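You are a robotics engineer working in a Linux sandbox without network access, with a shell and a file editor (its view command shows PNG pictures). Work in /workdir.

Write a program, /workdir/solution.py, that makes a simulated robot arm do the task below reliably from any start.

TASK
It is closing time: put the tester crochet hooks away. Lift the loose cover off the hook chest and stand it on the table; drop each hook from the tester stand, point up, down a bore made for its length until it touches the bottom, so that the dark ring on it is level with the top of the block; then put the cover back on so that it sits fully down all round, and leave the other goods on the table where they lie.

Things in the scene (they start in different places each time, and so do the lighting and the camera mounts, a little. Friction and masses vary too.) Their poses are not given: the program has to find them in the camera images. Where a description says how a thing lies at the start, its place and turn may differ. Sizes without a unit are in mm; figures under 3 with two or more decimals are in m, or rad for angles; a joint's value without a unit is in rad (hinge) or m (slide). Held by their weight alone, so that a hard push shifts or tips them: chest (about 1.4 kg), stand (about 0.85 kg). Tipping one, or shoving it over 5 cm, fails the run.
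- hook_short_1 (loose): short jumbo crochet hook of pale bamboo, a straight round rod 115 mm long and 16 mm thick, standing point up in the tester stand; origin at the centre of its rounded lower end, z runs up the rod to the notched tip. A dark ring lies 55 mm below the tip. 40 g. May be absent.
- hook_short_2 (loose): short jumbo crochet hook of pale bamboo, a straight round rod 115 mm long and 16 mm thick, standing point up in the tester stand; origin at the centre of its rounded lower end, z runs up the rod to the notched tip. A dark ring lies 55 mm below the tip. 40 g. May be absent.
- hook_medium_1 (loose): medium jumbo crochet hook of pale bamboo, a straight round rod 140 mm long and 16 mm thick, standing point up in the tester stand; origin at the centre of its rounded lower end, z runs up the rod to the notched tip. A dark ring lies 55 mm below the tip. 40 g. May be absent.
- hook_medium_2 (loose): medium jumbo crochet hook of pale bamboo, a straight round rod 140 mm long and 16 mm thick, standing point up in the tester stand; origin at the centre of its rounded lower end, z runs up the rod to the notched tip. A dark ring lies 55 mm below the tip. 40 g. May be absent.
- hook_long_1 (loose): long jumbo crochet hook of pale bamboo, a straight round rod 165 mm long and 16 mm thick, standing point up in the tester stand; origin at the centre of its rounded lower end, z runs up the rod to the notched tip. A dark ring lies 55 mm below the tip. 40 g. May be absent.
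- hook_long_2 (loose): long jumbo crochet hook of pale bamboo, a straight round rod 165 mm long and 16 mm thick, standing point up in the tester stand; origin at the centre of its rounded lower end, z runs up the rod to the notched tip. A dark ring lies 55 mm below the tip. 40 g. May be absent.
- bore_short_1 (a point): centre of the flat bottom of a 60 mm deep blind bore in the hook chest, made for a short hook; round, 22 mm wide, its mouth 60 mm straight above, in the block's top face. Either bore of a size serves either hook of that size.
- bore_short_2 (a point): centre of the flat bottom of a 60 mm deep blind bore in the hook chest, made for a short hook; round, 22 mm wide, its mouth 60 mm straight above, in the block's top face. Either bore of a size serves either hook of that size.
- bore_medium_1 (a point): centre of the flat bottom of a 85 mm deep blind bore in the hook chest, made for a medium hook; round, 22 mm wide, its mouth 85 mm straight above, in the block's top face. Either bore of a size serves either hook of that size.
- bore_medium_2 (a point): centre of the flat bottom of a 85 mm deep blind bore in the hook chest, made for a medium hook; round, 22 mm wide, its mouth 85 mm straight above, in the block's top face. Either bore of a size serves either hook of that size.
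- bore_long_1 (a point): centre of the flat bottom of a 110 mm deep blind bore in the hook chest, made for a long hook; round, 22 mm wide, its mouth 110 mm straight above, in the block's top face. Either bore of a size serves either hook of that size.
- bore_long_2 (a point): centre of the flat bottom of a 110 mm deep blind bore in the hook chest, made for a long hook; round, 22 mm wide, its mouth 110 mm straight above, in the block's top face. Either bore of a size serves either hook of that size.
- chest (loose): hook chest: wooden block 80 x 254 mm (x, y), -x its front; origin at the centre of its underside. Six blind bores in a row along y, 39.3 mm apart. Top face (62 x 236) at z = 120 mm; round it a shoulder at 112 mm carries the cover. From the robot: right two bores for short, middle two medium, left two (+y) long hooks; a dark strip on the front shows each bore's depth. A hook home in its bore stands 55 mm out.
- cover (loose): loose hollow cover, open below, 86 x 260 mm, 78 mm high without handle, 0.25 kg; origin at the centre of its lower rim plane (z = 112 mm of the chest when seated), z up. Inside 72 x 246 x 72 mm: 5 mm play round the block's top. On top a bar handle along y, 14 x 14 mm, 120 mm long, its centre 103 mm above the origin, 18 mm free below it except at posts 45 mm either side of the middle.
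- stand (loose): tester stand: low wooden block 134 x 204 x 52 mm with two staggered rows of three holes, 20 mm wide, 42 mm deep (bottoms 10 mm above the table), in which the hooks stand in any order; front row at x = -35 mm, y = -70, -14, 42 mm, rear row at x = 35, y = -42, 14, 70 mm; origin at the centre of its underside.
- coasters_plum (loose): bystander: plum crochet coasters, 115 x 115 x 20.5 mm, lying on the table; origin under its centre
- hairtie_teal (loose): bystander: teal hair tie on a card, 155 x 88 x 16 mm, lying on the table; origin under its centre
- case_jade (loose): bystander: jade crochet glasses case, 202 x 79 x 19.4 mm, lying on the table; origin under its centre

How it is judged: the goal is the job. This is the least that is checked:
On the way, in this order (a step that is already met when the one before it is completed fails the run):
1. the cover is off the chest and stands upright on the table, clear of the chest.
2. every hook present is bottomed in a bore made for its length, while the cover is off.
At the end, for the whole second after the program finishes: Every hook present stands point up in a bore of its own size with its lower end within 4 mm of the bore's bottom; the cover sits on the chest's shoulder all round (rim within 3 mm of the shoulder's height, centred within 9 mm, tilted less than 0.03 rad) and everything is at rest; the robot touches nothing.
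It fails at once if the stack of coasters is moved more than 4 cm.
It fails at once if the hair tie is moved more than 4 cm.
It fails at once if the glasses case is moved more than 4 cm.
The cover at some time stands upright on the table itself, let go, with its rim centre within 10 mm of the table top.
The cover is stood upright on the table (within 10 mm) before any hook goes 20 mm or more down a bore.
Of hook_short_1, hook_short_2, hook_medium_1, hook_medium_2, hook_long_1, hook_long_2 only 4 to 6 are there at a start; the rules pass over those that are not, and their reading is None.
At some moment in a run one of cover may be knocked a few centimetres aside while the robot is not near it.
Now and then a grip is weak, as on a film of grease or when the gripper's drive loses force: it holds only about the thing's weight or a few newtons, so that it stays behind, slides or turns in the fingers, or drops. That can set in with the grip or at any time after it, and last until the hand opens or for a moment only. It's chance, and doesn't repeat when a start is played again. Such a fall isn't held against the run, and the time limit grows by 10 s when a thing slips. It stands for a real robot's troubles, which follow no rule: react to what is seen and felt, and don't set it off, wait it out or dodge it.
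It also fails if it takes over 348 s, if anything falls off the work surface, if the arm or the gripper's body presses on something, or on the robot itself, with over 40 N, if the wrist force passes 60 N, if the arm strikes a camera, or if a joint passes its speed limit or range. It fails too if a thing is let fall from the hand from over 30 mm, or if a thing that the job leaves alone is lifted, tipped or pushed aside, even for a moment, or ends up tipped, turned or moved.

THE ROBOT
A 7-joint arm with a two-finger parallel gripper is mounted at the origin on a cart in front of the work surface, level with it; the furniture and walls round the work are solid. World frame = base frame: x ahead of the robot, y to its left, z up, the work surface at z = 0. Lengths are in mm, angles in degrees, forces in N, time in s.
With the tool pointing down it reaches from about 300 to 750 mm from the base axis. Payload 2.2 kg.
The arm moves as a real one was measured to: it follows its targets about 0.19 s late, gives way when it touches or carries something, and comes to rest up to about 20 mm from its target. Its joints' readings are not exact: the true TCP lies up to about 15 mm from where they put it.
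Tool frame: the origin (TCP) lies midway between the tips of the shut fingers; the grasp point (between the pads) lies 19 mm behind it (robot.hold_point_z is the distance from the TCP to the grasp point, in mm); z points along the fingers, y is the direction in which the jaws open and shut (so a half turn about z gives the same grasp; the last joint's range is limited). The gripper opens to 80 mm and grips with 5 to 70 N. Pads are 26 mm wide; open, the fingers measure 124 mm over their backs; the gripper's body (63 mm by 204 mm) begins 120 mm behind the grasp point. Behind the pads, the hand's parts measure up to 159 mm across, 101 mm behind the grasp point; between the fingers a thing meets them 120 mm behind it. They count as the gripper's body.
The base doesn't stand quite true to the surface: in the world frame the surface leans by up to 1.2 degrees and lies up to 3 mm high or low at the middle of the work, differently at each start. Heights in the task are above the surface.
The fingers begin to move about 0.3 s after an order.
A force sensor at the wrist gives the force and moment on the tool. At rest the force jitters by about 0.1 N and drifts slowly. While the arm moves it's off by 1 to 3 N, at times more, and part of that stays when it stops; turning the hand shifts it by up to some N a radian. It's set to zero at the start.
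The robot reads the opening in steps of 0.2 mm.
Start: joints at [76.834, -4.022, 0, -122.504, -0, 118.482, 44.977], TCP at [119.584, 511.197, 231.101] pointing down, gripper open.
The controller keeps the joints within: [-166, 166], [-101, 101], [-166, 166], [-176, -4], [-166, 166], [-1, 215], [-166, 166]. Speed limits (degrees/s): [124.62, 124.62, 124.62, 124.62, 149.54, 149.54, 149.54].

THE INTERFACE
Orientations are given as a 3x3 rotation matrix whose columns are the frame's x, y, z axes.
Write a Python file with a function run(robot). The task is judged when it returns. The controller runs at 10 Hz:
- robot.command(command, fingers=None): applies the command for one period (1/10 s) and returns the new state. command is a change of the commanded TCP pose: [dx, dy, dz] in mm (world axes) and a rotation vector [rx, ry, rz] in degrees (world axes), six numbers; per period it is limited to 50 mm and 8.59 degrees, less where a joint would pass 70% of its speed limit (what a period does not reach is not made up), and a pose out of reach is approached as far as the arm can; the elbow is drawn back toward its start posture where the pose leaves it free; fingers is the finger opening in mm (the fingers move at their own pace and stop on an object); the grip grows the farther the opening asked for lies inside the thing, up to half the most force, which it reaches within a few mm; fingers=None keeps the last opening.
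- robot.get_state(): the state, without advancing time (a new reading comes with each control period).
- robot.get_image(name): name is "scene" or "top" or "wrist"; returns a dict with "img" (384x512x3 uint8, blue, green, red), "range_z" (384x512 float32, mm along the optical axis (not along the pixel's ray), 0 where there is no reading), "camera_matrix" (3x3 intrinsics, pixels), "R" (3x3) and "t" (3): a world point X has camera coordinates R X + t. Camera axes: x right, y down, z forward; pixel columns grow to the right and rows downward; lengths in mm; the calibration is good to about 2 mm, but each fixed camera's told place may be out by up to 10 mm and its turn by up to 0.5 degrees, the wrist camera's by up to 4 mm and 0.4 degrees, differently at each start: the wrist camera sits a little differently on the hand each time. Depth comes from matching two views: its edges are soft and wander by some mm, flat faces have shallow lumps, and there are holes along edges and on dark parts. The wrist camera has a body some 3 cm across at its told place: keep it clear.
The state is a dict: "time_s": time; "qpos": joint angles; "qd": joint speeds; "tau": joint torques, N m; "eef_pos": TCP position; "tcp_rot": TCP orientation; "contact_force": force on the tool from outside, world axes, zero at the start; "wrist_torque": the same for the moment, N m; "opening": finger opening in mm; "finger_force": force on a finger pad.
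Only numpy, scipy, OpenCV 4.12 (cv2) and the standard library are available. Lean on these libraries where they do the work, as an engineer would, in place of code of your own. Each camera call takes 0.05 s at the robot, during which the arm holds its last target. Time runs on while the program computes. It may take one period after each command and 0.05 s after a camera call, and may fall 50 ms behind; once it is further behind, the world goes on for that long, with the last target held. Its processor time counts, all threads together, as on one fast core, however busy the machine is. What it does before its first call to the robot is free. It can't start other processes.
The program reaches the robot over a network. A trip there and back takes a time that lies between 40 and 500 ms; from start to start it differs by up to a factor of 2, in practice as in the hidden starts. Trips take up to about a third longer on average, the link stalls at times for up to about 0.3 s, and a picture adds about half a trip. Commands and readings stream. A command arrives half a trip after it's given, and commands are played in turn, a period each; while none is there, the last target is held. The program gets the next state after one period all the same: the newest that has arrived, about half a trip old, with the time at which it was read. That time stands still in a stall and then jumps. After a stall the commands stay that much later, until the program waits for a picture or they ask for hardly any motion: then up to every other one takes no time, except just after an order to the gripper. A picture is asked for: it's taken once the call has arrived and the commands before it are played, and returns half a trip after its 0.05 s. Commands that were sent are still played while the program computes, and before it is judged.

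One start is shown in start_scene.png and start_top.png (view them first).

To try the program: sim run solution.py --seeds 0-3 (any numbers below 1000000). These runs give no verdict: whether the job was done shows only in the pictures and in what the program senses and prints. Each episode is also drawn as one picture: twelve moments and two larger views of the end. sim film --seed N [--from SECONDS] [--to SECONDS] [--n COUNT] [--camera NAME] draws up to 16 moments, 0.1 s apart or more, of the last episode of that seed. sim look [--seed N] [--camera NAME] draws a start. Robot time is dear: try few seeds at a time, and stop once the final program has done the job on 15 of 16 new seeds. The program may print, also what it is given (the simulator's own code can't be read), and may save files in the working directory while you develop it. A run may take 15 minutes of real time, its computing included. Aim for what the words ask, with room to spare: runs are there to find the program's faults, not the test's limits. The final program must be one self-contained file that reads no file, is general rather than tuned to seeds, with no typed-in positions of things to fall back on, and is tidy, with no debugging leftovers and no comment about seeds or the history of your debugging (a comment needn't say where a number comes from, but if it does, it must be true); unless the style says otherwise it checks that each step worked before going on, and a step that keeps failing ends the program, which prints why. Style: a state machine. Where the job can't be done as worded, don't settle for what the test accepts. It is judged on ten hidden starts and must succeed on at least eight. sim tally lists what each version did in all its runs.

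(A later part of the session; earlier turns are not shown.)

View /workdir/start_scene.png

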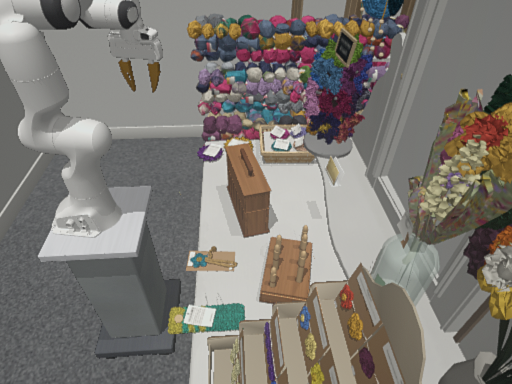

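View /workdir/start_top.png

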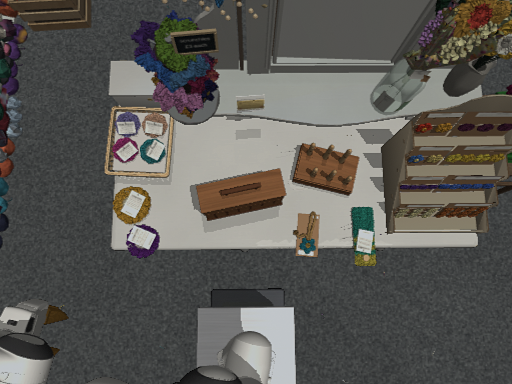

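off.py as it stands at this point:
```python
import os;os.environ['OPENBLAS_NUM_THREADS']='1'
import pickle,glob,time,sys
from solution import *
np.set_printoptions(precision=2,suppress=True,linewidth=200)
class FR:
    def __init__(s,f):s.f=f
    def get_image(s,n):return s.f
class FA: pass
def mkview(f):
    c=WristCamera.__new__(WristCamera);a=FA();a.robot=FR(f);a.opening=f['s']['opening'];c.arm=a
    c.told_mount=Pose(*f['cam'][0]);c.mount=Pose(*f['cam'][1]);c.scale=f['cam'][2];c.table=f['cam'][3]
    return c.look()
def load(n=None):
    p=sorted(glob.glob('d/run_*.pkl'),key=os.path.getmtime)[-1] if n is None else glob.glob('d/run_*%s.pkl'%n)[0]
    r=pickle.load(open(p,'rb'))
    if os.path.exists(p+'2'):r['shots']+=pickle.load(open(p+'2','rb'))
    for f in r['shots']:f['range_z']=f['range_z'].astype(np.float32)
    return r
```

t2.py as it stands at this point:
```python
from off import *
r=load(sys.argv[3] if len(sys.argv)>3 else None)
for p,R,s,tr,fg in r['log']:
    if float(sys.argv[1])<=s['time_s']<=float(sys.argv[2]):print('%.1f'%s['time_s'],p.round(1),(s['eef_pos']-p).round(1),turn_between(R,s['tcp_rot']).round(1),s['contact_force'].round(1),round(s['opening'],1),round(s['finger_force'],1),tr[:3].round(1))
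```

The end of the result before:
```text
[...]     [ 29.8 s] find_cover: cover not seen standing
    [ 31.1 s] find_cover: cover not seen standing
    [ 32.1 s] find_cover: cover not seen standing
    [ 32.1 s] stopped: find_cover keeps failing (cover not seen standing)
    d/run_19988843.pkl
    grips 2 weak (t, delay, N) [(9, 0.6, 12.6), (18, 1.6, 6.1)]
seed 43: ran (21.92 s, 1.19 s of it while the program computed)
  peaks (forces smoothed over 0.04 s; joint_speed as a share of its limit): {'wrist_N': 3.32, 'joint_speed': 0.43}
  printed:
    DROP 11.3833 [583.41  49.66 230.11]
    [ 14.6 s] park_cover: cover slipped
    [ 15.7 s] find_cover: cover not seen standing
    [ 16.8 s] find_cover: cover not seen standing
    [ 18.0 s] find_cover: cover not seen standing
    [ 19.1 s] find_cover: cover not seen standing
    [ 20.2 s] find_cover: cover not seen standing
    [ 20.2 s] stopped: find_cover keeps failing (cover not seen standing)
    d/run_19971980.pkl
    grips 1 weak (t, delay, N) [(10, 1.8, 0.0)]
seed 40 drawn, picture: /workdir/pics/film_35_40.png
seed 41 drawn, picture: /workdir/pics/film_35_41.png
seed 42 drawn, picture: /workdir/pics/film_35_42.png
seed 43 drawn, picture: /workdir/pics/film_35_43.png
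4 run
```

```bash
cd /workdir; python3 - <<'E'
import cv2,numpy as np
ims=[cv2.imread(f'pics/film_35_{s}.png') for s in (40,42,43)]
cv2.imwrite('a.png',np.vstack([np.hstack([m[675:],cv2.resize(m[450:675,900:],(600,450))]) for m in ims]))
E
```

View /workdir/a.png

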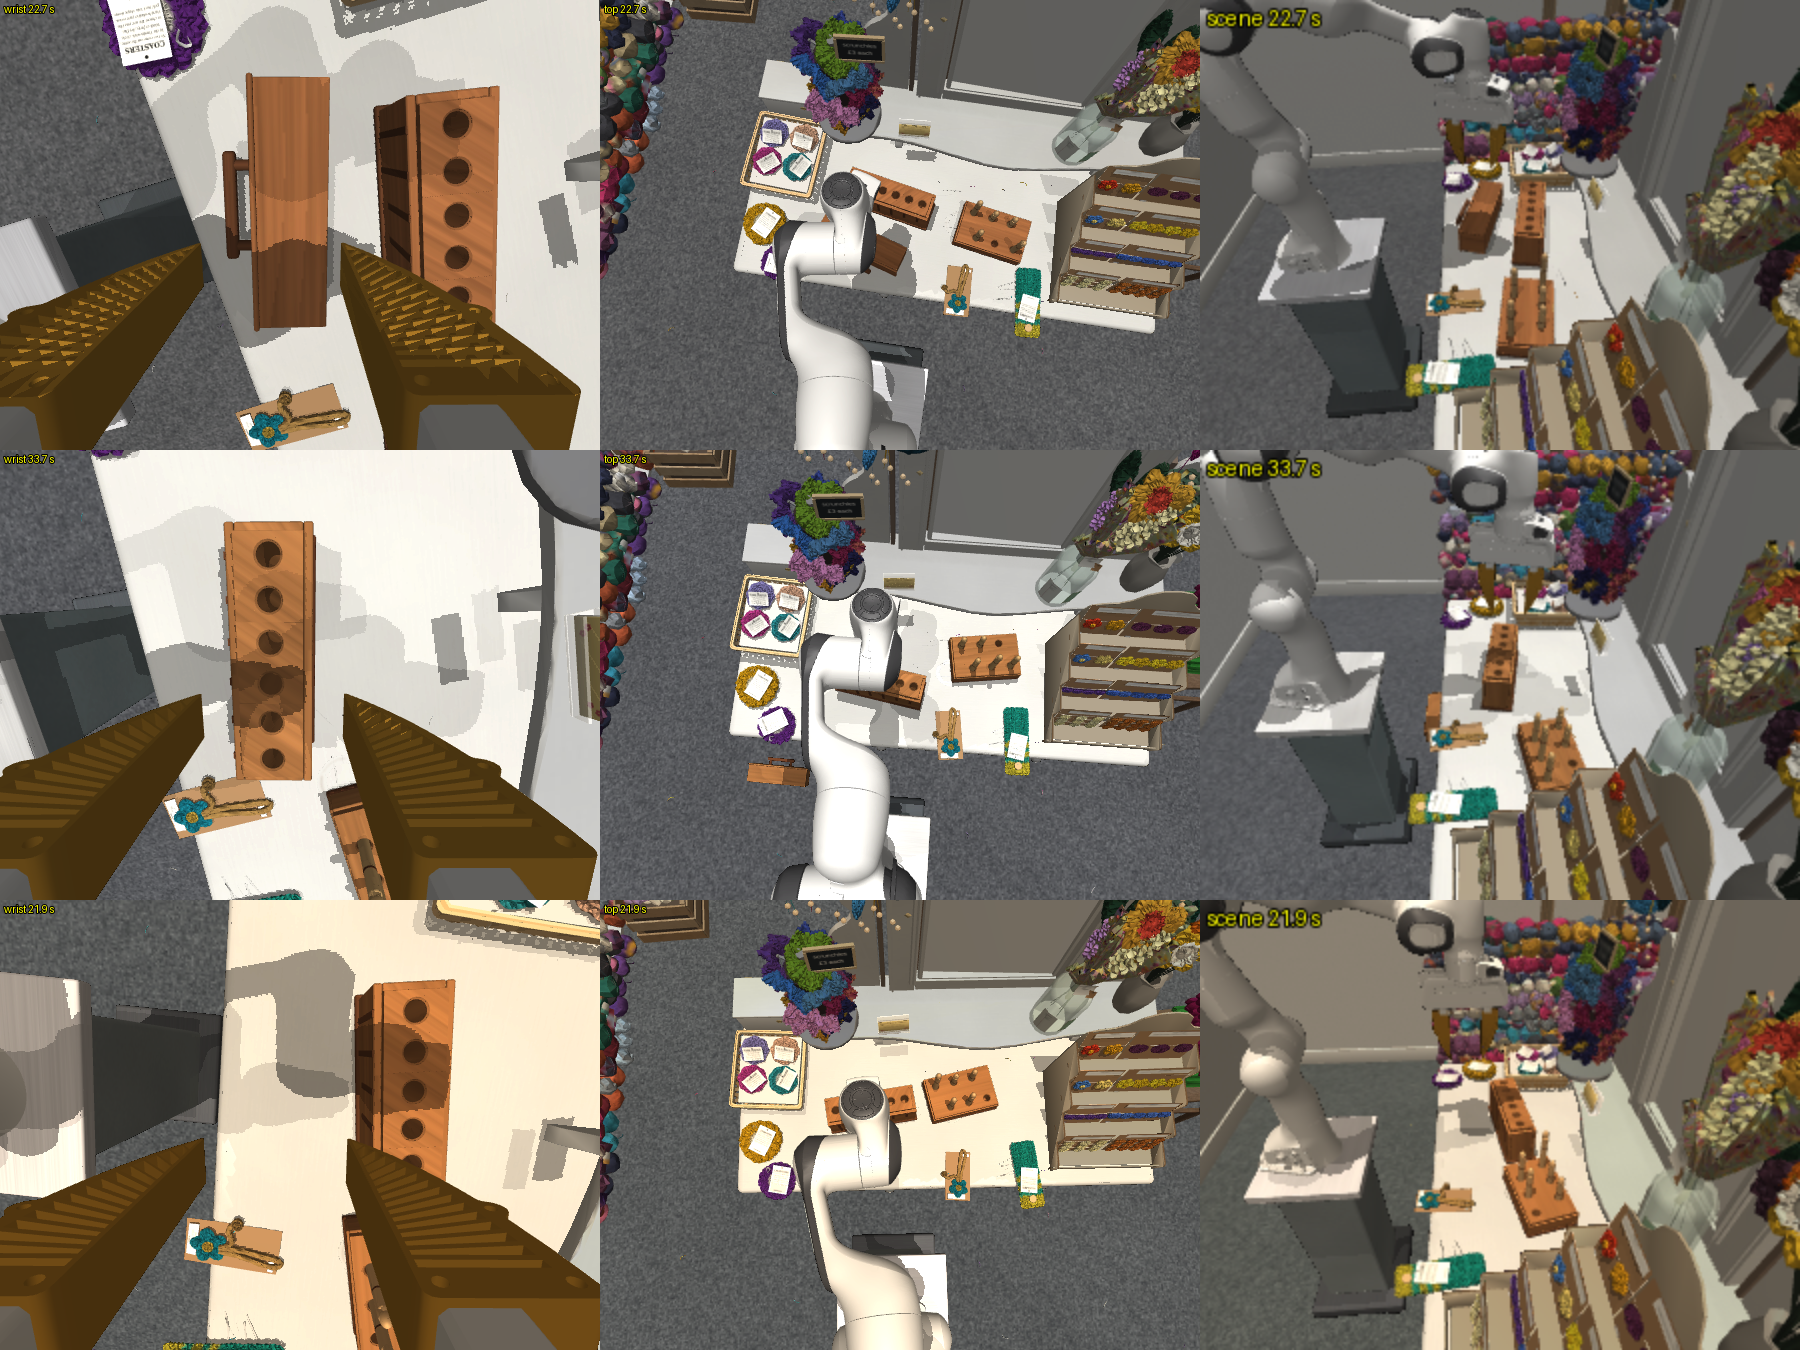

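```bash
cd /workdir; cat > t12.py <<'E'
import off,solution
from off import *
ls=solution.least_squares;last={}
def spy(*a,**k):
    r=ls(*a,**k);last['r']=r;return r
solution.least_squares=spy
D={}
for n in sorted(glob.glob('d/run_*.pkl'))[:14]:
  for f in load(n[6:14])['shots']:
    w=f['who']
    for key,obj,ol,tilt in(('grip_cover','cover',COVER_OUTLINES,True),('insert_hook','chest',CHEST_OUTLINES,False),('find_chest','chest',CHEST_OUTLINES,False),('grip_hook','stand',STAND_OUTLINES,False)):
        if key in w:
            c=fit_outlines(mkview(f),Pose(*f[obj]),ol,tilt);D.setdefault(key,[]).append(np.r_[c is not None,np.mean(abs(last['r'].fun)>.7),last['r'].x])
for k,v in D.items():v=np.array(v);print(k,len(v),v.min(0),v.max(0),np.median(v,0),sep='\n  ')
E
python3 t12.py & sim run exp.py --seeds 20-23 | cut -c1-150 | grep -v "mm hook is in"; wait
```

```text
grip_cover
  30
  [ 0.    0.   -7.8   0.33 -0.15  1.41  0.94]
  [ 1.    0.03 -0.72  6.76  1.38  5.08  5.11]
  [ 1.    0.02 -1.4   1.28  0.39  1.55  1.09]
find_chest
  18
  [ 1.    0.02 -2.69  0.46 -0.25 -0.14  0.24  1.4 ]
  [1.   0.04 0.19 2.93 0.64 0.18 0.67 1.67]
  [ 1.    0.03 -1.27  2.01  0.08  0.01  0.45  1.53]
grip_hook
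  47
  [ 1.    0.02 -1.78 -2.84 -0.93 -1.4 ]
  [ 1.    0.05  3.95  5.69  0.86 -0.46]
  [ 1.    0.03 -0.18  0.47  0.05 -1.14]
seed 20: ran (159.47 s, 3.49 s of it while the program computed)
  peaks (forces smoothed over 0.04 s; joint_speed as a share of its limit): {'wrist_N': 6.42, 'joint_speed': 0.39}
  printed:
    DROP 48.4667 [ 587.2  -291.63  301.02]
    [ 50.8 s] carry_hook: hook slipped
    [ 56.0 s] > search_hook (165.0, array([ 588.7 , -324.93,  102.63]), array([-0.02,  0.03,  1.  ]))
    [ 61.6 s] > plan_rescue (165.0, array([ 589.43, -116.25,  125.21]), array([0.01, 0.46, 0.89]))
    [ 63.6 s] > grip_loose_hook (165.0, array([ 589.1 , -113.83,  126.36]), array([0.01, 0.46, 0.89]))
    [ 77.4 s] > insert_hook (165.0, array([ 589.1 , -113.83,  126.36]), array([0.01, 0.46, 0.89]))
    [156.4 s] done: 5 hooks put away; the cover's rim is within 0.1 mm of the shoulder's height, 1.4 mm off centre
    d/run_20331814.pkl
    grips 8 weak (t, delay, N) [(46, 2.9, 0.0)]
seed 21: ran (231.81 s, 11.98 s of it while the program computed)
  peaks (forces smoothed over 0.04 s; joint_speed as a share of its limit): {'wrist_N': 6.42, 'joint_speed': 0.39}
  printed:
    DROP 51.7667 [ 522.49 -399.37  266.22]
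    [ 54.2 s] carry_hook: hook slipped
    [ 59.8 s] > search_hook (165.0, array([ 521.33, -410.54,  103.57]), array([0.01, 0.04, 1.  ]))
    [ 64.7 s] > plan_rescue (165.0, array([ 575.53, -221.58,   53.95]), array([ 0.24,  0.83, -0.5 ]))
    [ 66.7 s] > push_hook (165.0, array([ 574.95, -217.83,   53.11]), array([ 0.23,  0.83, -0.5 ]))
    [ 79.0 s] > plan_rescue (165.0, array([ 531.4 , -204.97,   53.11]), array([ 0.23,  0.83, -0.5 ]))
    [ 82.7 s] plan_rescue: the hand cannot get at the hook that fell
    [163.2 s] > search_hook (115.0, array([ 588.87, -380.97,   77.2 ]), array([0.01, 0.04, 1.  ]))
    [167.7 s] > plan_rescue (165.0, array([ 530.96, -183.55,   17.11]), array([ 0.92,  0.38, -0.04]))
    [169.8 s] plan_rescue: the hand cannot get at the hook that fell
    [175.8 s] > search_hook (165.0, array([ 528.37, -182.94,   16.27]), array([ 0.92,  0.38, -0.04]))
    [180.2 s] > plan_rescue (165.0, array([ 528.67, -185.89,   16.33]), array([ 0.93,  0.37, -0.04]))
    [182.2 s] plan_rescue: the hand cannot get at the hook that fell
    [188.3 s] > search_hook (165.0, array([ 528.06, -183.17,   16.26]), array([ 0.92,  0.38, -0.04]))
    [192.9 s] > plan_rescue (165.0, array([ 529.56, -185.51,   16.31]), array([ 0.92,  0.38, -0.05]))
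    [195.0 s] plan_rescue: the hand cannot get at the hook that fell
    [201.6 s] > search_hook (165.0, array([ 528.14, -182.86,   16.21]), array([ 0.93,  0.37, -0.04]))
    [206.0 s] > plan_rescue (165.0, array([ 529.37, -185.56,   16.31]), array([ 0.93,  0.38, -0.05]))
    [207.7 s] plan_rescue: the hand cannot get at the hook that fell
    [213.2 s] > search_hook (165.0, array([ 528.68, -182.87,   16.17]), array([ 0.92,  0.38, -0.04]))
    [217.5 s] > plan_rescue (165.0, array([ 529.35, -185.41,   16.28]), array([ 0.92,  0.38, -0.05]))
    [219.3 s] plan_rescue: the hand cannot get at the hook that fell
    [225.0 s] > search_hook (165.0, array([ 529.02, -182.58,   16.18]), array([ 0.92,  0.38, -0.05]))
    [229.6 s] stopped: plan_rescue keeps failing (the hand cannot get at the hook that fell)
    d/run_20477142.pkl
    grips 7 weak (t, delay, N) [(49, 3.0, 0.0)]
seed 22: ran (200.25 s, 3.62 s of it while the program computed)
  peaks (forces smoothed over 0.04 s; joint_speed as a share of its limit): {'wrist_N': 6.41, 'joint_speed': 0.64}
  printed:
    DROP 51.3333 [ 617.7  -276.81  219.92]
    [ 53.8 s] carry_hook: hook slipped
    [ 60.7 s] > search_hook (140.0, array([ 617.16, -284.79,   84.61]), array([-0.01,  0.03,  1.  ]))
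    [ 64.7 s] > plan_rescue (140.0, array([619.78, -78.66,   9.34]), array([ 0.14,  0.99, -0.02]))
    [ 66.4 s] > grip_loose_hook (140.0, array([618.58, -75.76,   9.11]), array([ 0.13,  0.99, -0.02]))
    [ 78.5 s] > lay_hook_down (140.0, array([616.04, -70.79,   7.23]), array([ 0.12,  0.99, -0.02]))
    [ 87.4 s] > plan_rescue (140.0, array([ 465.05, -118.91,    8.4 ]), array([-0.97, -0.26, -0.01]))
    [ 89.4 s] > grip_loose_hook (140.0, array([ 467.57, -125.36,   10.54]), array([-0.96, -0.26, -0.01]))
    [103.8 s] > insert_hook (140.0, array([ 459.53, -123.99,    7.72]), array([-0.97, -0.26,  0.01]))
    [158.2 s] grip_hook: hook slipped
    [197.1 s] done: 5 hooks put away; the cover's rim is within 0.1 mm of the shoulder's height, 1.3 mm off centre
    d/run_20379405.pkl
    grips 10 weak (t, delay, N) [(49, 2.8, 0.0), (153, 1.1, 8.4)]
seed 23: ran (104.87 s, 5.31 s of it while the program computed)
  peaks (forces smoothed over 0.04 s; joint_speed as a share of its limit): {'wrist_N': 46.55, 'joint_speed': 0.37}
  printed:
    DROP 32.4417 [ 515.3  -272.06  310.11]
    [ 34.9 s] carry_hook: hook slipped
    [ 40.9 s] > search_hook (165.0, array([ 516.01, -289.97,  100.87]), array([-0.01,  0.04,  1.  ]))
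    [ 45.5 s] > plan_rescue (165.0, array([ 644.61, -175.89,   21.12]), array([0.91, 0.41, 0.01]))
    [ 47.9 s] > push_hook (165.0, array([ 643.41, -175.35,   16.76]), array([0.91, 0.41, 0.  ]))
    [ 58.4 s] > plan_rescue (165.0, array([ 623.41, -134.39,   16.76]), array([0.91, 0.41, 0.  ]))
    [ 60.1 s] > push_hook (165.0, array([ 630.3 , -147.94,   16.73]), array([0.91, 0.41, 0.  ]))
    [ 72.0 s] > plan_rescue (165.0, array([ 671.55, -130.62,   16.73]), array([0.91, 0.41, 0.  ]))
    [ 74.7 s] > push_hook (165.0, array([ 662.9 , -133.28,   16.56]), array([0.91, 0.41, 0.  ]))
    [ 78.8 s] > plan_rescue (165.0, array([ 662.4 , -131.39,   16.56]), array([0.91, 0.41, 0.  ]))
    [ 79.1 s] plan_rescue: bumped into something
    [ 79.1 s] > plan_rescue (165.0, array([ 662.4 , -131.39,   16.56]), array([0.91, 0.41, 0.  ]))
    [ 79.8 s] plan_rescue: bumped into something
    [ 79.8 s] > plan_rescue (165.0, array([ 662.4 , -131.39,   16.56]), array([0.91, 0.41, 0.  ]))
    [ 82.9 s] > push_hook (165.0, array([ 663.14, -133.3 ,   16.55]), array([0.91, 0.41, 0.  ]))
    [ 87.0 s] > plan_rescue (165.0, array([ 661.34, -132.79,   16.55]), array([0.91, 0.41, 0.  ]))
    [ 87.8 s] plan_rescue: bumped into something
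    [ 87.8 s] > plan_rescue (165.0, array([ 661.34, -132.79,   16.55]), array([0.91, 0.41, 0.  ]))
    [ 90.7 s] > push_hook (165.0, array([ 662.57, -133.52,   16.56]), array([0.91, 0.41, 0.  ]))
    [ 94.8 s] > plan_rescue (165.0, array([ 661.77, -133.37,   16.56]), array([0.91, 0.41, 0.  ]))
    [ 95.7 s] plan_rescue: bumped into something
    [ 95.7 s] > plan_rescue (165.0, array([ 661.77, -133.37,   16.56]), array([0.91, 0.41, 0.  ]))
    [ 98.8 s] > push_hook (165.0, array([ 663.37, -133.17,   16.45]), array([0.91, 0.41, 0.  ]))
    [103.1 s] > plan_rescue (165.0, array([ 662.31, -132.72,   16.45]), array([0.91, 0.41, 0.  ]))
    [103.4 s] plan_rescue: bumped into something
    [103.4 s] stopped: plan_rescue keeps failing (bumped into something)
    d/run_20233996.pkl
    grips 6 weak (t, delay, N) [(30, 3.1, 1.4), (79, 0.2, 15.0), (87, 0.2, 11.9)]
seed 20 drawn, picture: /workdir/pics/film_39_20.png
seed 21 drawn, picture: /workdir/pics/film_39_21.png
seed 22 drawn, picture: /workdir/pics/film_39_22.png
seed 23 drawn, picture: /workdir/pics/film_39_23.png
4 run
Traceback (most recent call last):
  File "/workdir/t12.py", line 14, in <module>
    for k,v in D.items():v=np.array(v);print(k,len(v),v.min(0),v.max(0),np.median(v,0),sep='\n  ')
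                           ~~~~~~~~^^^
ValueError: setting an array element with a sequence. The requested array has an inhomogeneous shape after 1 dimensions. The detected shape was (45,) + inhomogeneous part.
```

```bash
cd /workdir; python3 t2.py 76.5 80 20233996; python3 - <<'E'
from off import *
S=load('20233996')['shots'];I=[f for f in S if 'plan_rescue' in f['who']][:3]
S2=load('20477142')['shots'];J=[f for f in S2 if 'plan_rescue' in f['who']][:3]
cv2.imwrite('a.png',np.vstack([np.hstack([g['img'] for g in I]),np.hstack([g['img'] for g in J])]))
E
sim film --seed 23 --from 76 --to 79.5 --n 8 --camera scene; cat p3_job.py | sed -n 1,125p
```

View /workdir/a.png

```text
76.5 [ 666.  -127.   224.1] [-31.3 -22.5   3.3] [-6.6  3.  18. ] [-0.4 -2.7 -0.6] 28.4 0.0 [-2.4 -2.1 -2. ]
76.6 [ 674.3 -122.3  224.2] [-29.  -20.5   2.2] [-6.9  2.7 17.7] [-1.7 -3.2 -0.9] 17.7 0.0 [-2.4 -2.1 -2. ]
76.7 [ 682.4 -118.   224.4] [-27.5 -19.2   1.4] [-7.2  2.4 17.7] [-1.3 -2.8 -0.3] 7.8 0.0 [-2.4 -2.1 -2. ]
76.8 [ 690.2 -114.1  224.8] [-33.  -21.7   1. ] [-8.8  2.8 21.5] [-0.5 -2.7 -0.2] 5.1 0.0 [-2.4 -2.1 -2. ]
76.8 [ 697.8 -110.7  225.3] [-40.5 -25.2   0.5] [-10.9   3.4  26.5] [-0.5 -2.7 -0.2] 5.1 0.0 [-2.4 -2.1 -2. ]
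77.0 [ 705.1 -107.6  225.9] [-24.4 -15.9   0.3] [-8.3  1.8 18.1] [-2.2 -3.7 -0.3] 0.5 0.0 [-2.4 -2.1 -2. ]
77.1 [ 712.1 -105.   226.5] [-29.3 -17.2  -0.9] [-10.    2.1  21.6] [-2.5 -3.9 -0.9] 0.5 0.0 [-2.4 -2.1 -2. ]
77.2 [ 718.9 -102.7  227.2] [-32.4 -18.1  -0.9] [-11.3   2.3  24. ] [-2.2 -4.4  0.1] 0.5 0.0 [-2.4 -2.1 -2. ]
77.3 [ 725.5 -100.9  227.9] [-31.3 -17.   -0. ] [-11.8   1.9  24.1] [-2.6 -3.7  0. ] 0.5 0.0 [-2.4 -2.1 -2. ]
77.4 [731.5 -99.4 228. ] [-30.6 -15.3   0.6] [-12.4   1.7  24.6] [-3.2 -4.1 -0.8] 0.5 0.0 [-2.4 -2.1 -2. ]
77.5 [736.2 -98.4 224.9] [-27.9 -12.8   4. ] [-12.2   1.4  23.4] [-2.9 -3.2 -0.2] 0.5 0.0 [-2.4 -2.1 -2. ]
77.6 [739.6 -97.8 218.7] [-24.1 -10.4  10.5] [-11.3   1.1  21.2] [-2.  -3.1  0.5] 0.5 0.0 [-2.4 -2.1 -2. ]
77.7 [741.7 -97.4 209.3] [-19.3  -8.4  20.4] [-9.9  0.8 18. ] [-4.3 -3.3 -1.1] 0.5 0.0 [-2.4 -2.1 -2. ]
77.8 [742.6 -97.3 196.7] [-13.8  -6.7  33.3] [-7.9  0.5 13.9] [-3.5 -3.4 -1. ] 0.5 0.0 [-2.4 -2.1 -2. ]
77.9 [742.6 -97.3 181.7] [-8.5 -5.1 47.5] [-5.7  0.1  9.6] [-3.9 -2.9 -0.5] 0.5 0.0 [-2.4 -2.1 -2. ]
78.0 [742.6 -97.3 166.7] [-5.3 -3.5 58.4] [-3.8 -0.1  5.7] [-4.  -3.1 -1.7] 0.5 0.0 [-2.4 -2.1 -2. ]
78.1 [742.6 -97.3 151.7] [-3.8 -2.6 68.6] [-2.7 -0.2  3.7] [-4.6 -2.8 -1.8] 0.5 0.0 [-2.4 -2.1 -2. ]
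78.2 [742.6 -97.3 136.7] [-2.2 -0.9 72.8] [-1.6 -0.3  1.5] [-3.4 -3.5 -1.9] 0.5 0.0 [-2.4 -2.1 -2. ]
78.3 [742.6 -97.3 121.7] [-1.6  0.  79.8] [-1.2 -0.3  0.8] [-4.7 -3.8 -1.4] 0.5 0.0 [-2.4 -2.1 -2. ]
78.4 [742.6 -97.3 106.7] [-1.3  1.4 78.2] [-0.8 -0.1 -0.2] [-4.1 -3.2 -1.1] 0.5 0.0 [-2.4 -2.1 -2. ]
78.5 [742.6 -97.3  91.7] [-1.5  1.9 76.5] [-0.6 -0.  -0.4] [-4.9 -2.5 -2. ] 0.5 0.0 [-2.4 -2.1 -2. ]
78.7 [742.6 -97.3  76.7] [-0.5  1.9 83.4] [-0.4 -0.6 -0.1] [-16.1  -2.5  15.4] 0.5 8.0 [-2.4 -2.1 -2. ]
78.7 [742.1 -95.4 165.2] [-0.4 -0.1 -5.1] [ 0.3 -0.4  0.2] [-14.2  -1.6  16.7] 0.5 9.4 [-2.4 -2.1 -2. ]
78.8 [742.1 -95.4 175.2] [ -0.2  -0.  -16.3] [ 0.5 -1.1  0.2] [-22.4  -2.1  28.2] 0.5 15.0 [-2.4 -2.1 -2. ]
78.9 [742.  -95.4 163.9] [ 0.   0.  -5.5] [ 0.1 -0.5  0. ] [-25.8  -2.1  33.5] 0.5 17.6 [-2.4 -2.1 -2. ]
79.0 [742.  -95.4 173.9] [  0.   0. -16.] [ 0.3 -1.1  0.1] [-28.9  -1.8  38.7] 0.5 20.8 [-2.4 -2.1 -2. ]
79.1 [742.  -95.4 162.9] [-0.2 -0.1 -3.1] [-0.  -0.2  0. ] [-17.7  -2.2  17.2] 0.5 9.9 [-2.4 -2.1 -2. ]
79.2 [741.9 -95.5 164.8] [-0.8  0.  -2.2] [-0.5  0.7 -0. ] [-4.6 -2.6 -0.5] 0.5 0.6 [-2.4 -2.1 -2. ]
79.3 [741.1 -95.5 167.6] [ 0.7  0.9 -1.8] [-0.3  0.3 -0.1] [-3.7 -2.4 -1.1] 0.5 0.0 [-2.4 -2.1 -2. ]
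79.4 [741.1 -95.5 173.6] [ 0.9  1.5 -5.4] [-0.2  0.3 -0.1] [-4.2 -2.8 -1.9] 0.5 0.0 [-2.4 -2.1 -2. ]
79.5 [741.1 -95.5 179.6] [ 1.3  1.3 -9.6] [-0.3  0.2 -0.1] [-4. -3. -1.] 5.8 0.0 [-2.4 -2.1 -2. ]
79.7 [741.1 -95.5 185.6] [ -0.    0.6 -17.2] [-0.2  0.3 -0.2] [-4.8 -3.1 -1.6] 16.3 0.0 [-2.4 -2.1 -2. ]
79.7 [741.1 -95.5 191.6] [ -0.1   0.4 -22.9] [-0.2  0.3 -0.2] [-2.4 -2.4  0.8] 25.3 1.3 [-2.4 -2.1 -2. ]
79.8 [741.1 -95.5 192.6] [  1.    1.1 -20.1] [-0.3  0.  -0.1] [-4.4 -2.7 -1.8] 35.2 0.0 [-2.4 -2.1 -2. ]
79.9 [741.1 -95.5 197.6] [  1.7   0.5 -21.3] [-0.4 -0.3 -0.1] [-4.6 -3.3 -1.8] 45.2 0.0 [-2.4 -2.1 -2. ]
picture: /workdir/pics/part_1_23.png
# ---------------------------------------------------------------- the job

class Job:
    """The state machine.  Each state is a method that checks its own work and returns the next state,
    or raises Retry."""

    MOST_FAILURES, MOST_VISITS = 5, 14       # of one state, while the job gets no further

    def __init__(self, robot):
        self.robot = robot
        self.arm = Arm(robot)
        self.camera = WristCamera(self.arm)
        self.surroundings = self.chest = self.stand = self.cover = None
        self.wanted = Counter()      # how many hooks there are of each length
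        self.waiting = []            # hooks that stand in the stand or in a wrong bore
        self.home = []               # hooks that are put away
        self.stock_is_fresh = False
        self.hook = None             # the hook being dealt with
        self.held = None             # that hook in the tool frame
        self.bore = None             # where it goes
        self.lost_at = None          # where to start looking for a hook that is missing
        self.plan = None             # how to get at a hook that fell
        self.search_later = False
        self.seatings = 0
        self.closing = False         # all hooks are home and the cover is to go on

    def run(self):
        state, visits, failures, why = self.survey, Counter(), Counter(), ""
        while state is not None:
            step = (state.__name__, len(self.home))
            visits[step] += 1
            if visits[step] > self.MOST_VISITS or failures[step] >= self.MOST_FAILURES:
                raise Abort(f"{state.__name__} keeps failing ({why})")
            try:
                state = state()
            except Retry as trouble:
                failures[step] += 1
                why = str(trouble)
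                self.say(f"{state.__name__}: {why}")
                state = trouble.state or state

    def say(self, text):
        print(f"[{self.arm.state['time_s']:5.1f} s] {text}")

    # ---- what is known

    @property
    def missing(self):
        known = self.waiting + self.home + ([self.held] if self.held else [])
        return self.wanted - Counter(hook.length for hook in known)

    @property
    def ceiling(self):
        """A height at which the fingertips pass over everything, a hook that fell included."""
        if self.missing:
            return CHEST_TOP + max(HOOK_LENGTHS) + 20
        return max([hook.tip[2] for hook in self.waiting + self.home] + [CHEST_TOP + 10]) + 30

    def scene(self, cover=True, without=None):
        return Scene(self.surroundings, self.camera.table, self.chest, self.stand, self.cover if cover else None,
                     [hook for hook in self.waiting + self.home if hook is not without])

    def hook_in(self, view, hole):
        block, index = hole
        if block == "stand":
            return standing_hook(view, self.stand, STAND_MOUTHS[index], STAND_TOP - STAND_FLOOR, hole)
        return standing_hook(view, self.chest, BORE_MOUTHS[index], BORE_LENGTHS[index] - HOOK_OUT, hole)

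    # ---- shared moves

    def travel(self, goal, height=0.0, point=ORIGIN, tolerance=5.0, speed=250.0):
        """Take a point of the tool to the goal, up and over at the given height.  False if that went wrong."""
        arm = self.arm
        q, q_goal = arm.state["qpos"], posture(reachable(goal, point))
        if (max(angle_between(pose.up, -Z) for pose in (arm.reference, goal)) > 25
                or q_goal is not None and abs(q_goal[6] - q[6]) > 140):
            scene = self.scene(cover=arm.load < COVER_WEIGHT)
            poses = scene.swing(arm.reference, q, goal, arm.fingers, self.held)
            if poses is None:
                raise Retry("no free way for the hand")
        else:
            poses = [pose.shifted((height - pose.world(point)[2]) * Z) for pose in (arm.reference, goal)
                     if pose.world(point)[2] < height - 5] + [goal]
            poses = [reachable(pose, point) for pose in poses]
        if not arm.move(*poses, point=point, speed=speed):
            return False
        arm.settle(tolerance, point)
        return not arm.empty

    def look_from(self, pose, height=0.0):
        if not self.travel(pose, height):
            self.rise(30)
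            raise Retry("bumped into something")
        return self.camera.look()

    def rise(self, distance):
        self.arm.move(reachable(self.arm.reference.shifted(distance * Z)))

    def let_go(self, opening, rise):
        self.arm.release(opening)
        self.held = None
        self.rise(rise)

    def lift(self, offset):
        """Lift what has just been gripped.  If the grip is felt to fail, put it down again and let go."""
        arm, start = self.arm, self.arm.reference
        if arm.move(reachable(start.shifted(offset)), speed=70, firm=True):
            return True
        arm.wait(2)
        arm.relax()
        if not arm.empty:
            arm.press(start.shifted(-2 * unit(offset)), 50, 3 + arm.load)
        self.let_go(NARROW, 70)
        return False

    # ---- states: the layout

    def survey(self):
        """Find chest and stand from above, then the chest exactly with the wrist camera."""
        arm, lid = self.arm, SHOULDER + COVER_TOP
        shot = self.robot.get_image("top")
        overhead = View(shot, told_pose(shot), np.zeros(3))
        chest = find_block(overhead, lid, 2 * np.array(COVER_HALF), 12)
        stand = find_block(overhead, STAND_TOP, 2 * np.array(STAND_TOP_HALF), 12)
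        if chest is None or stand is None:
```

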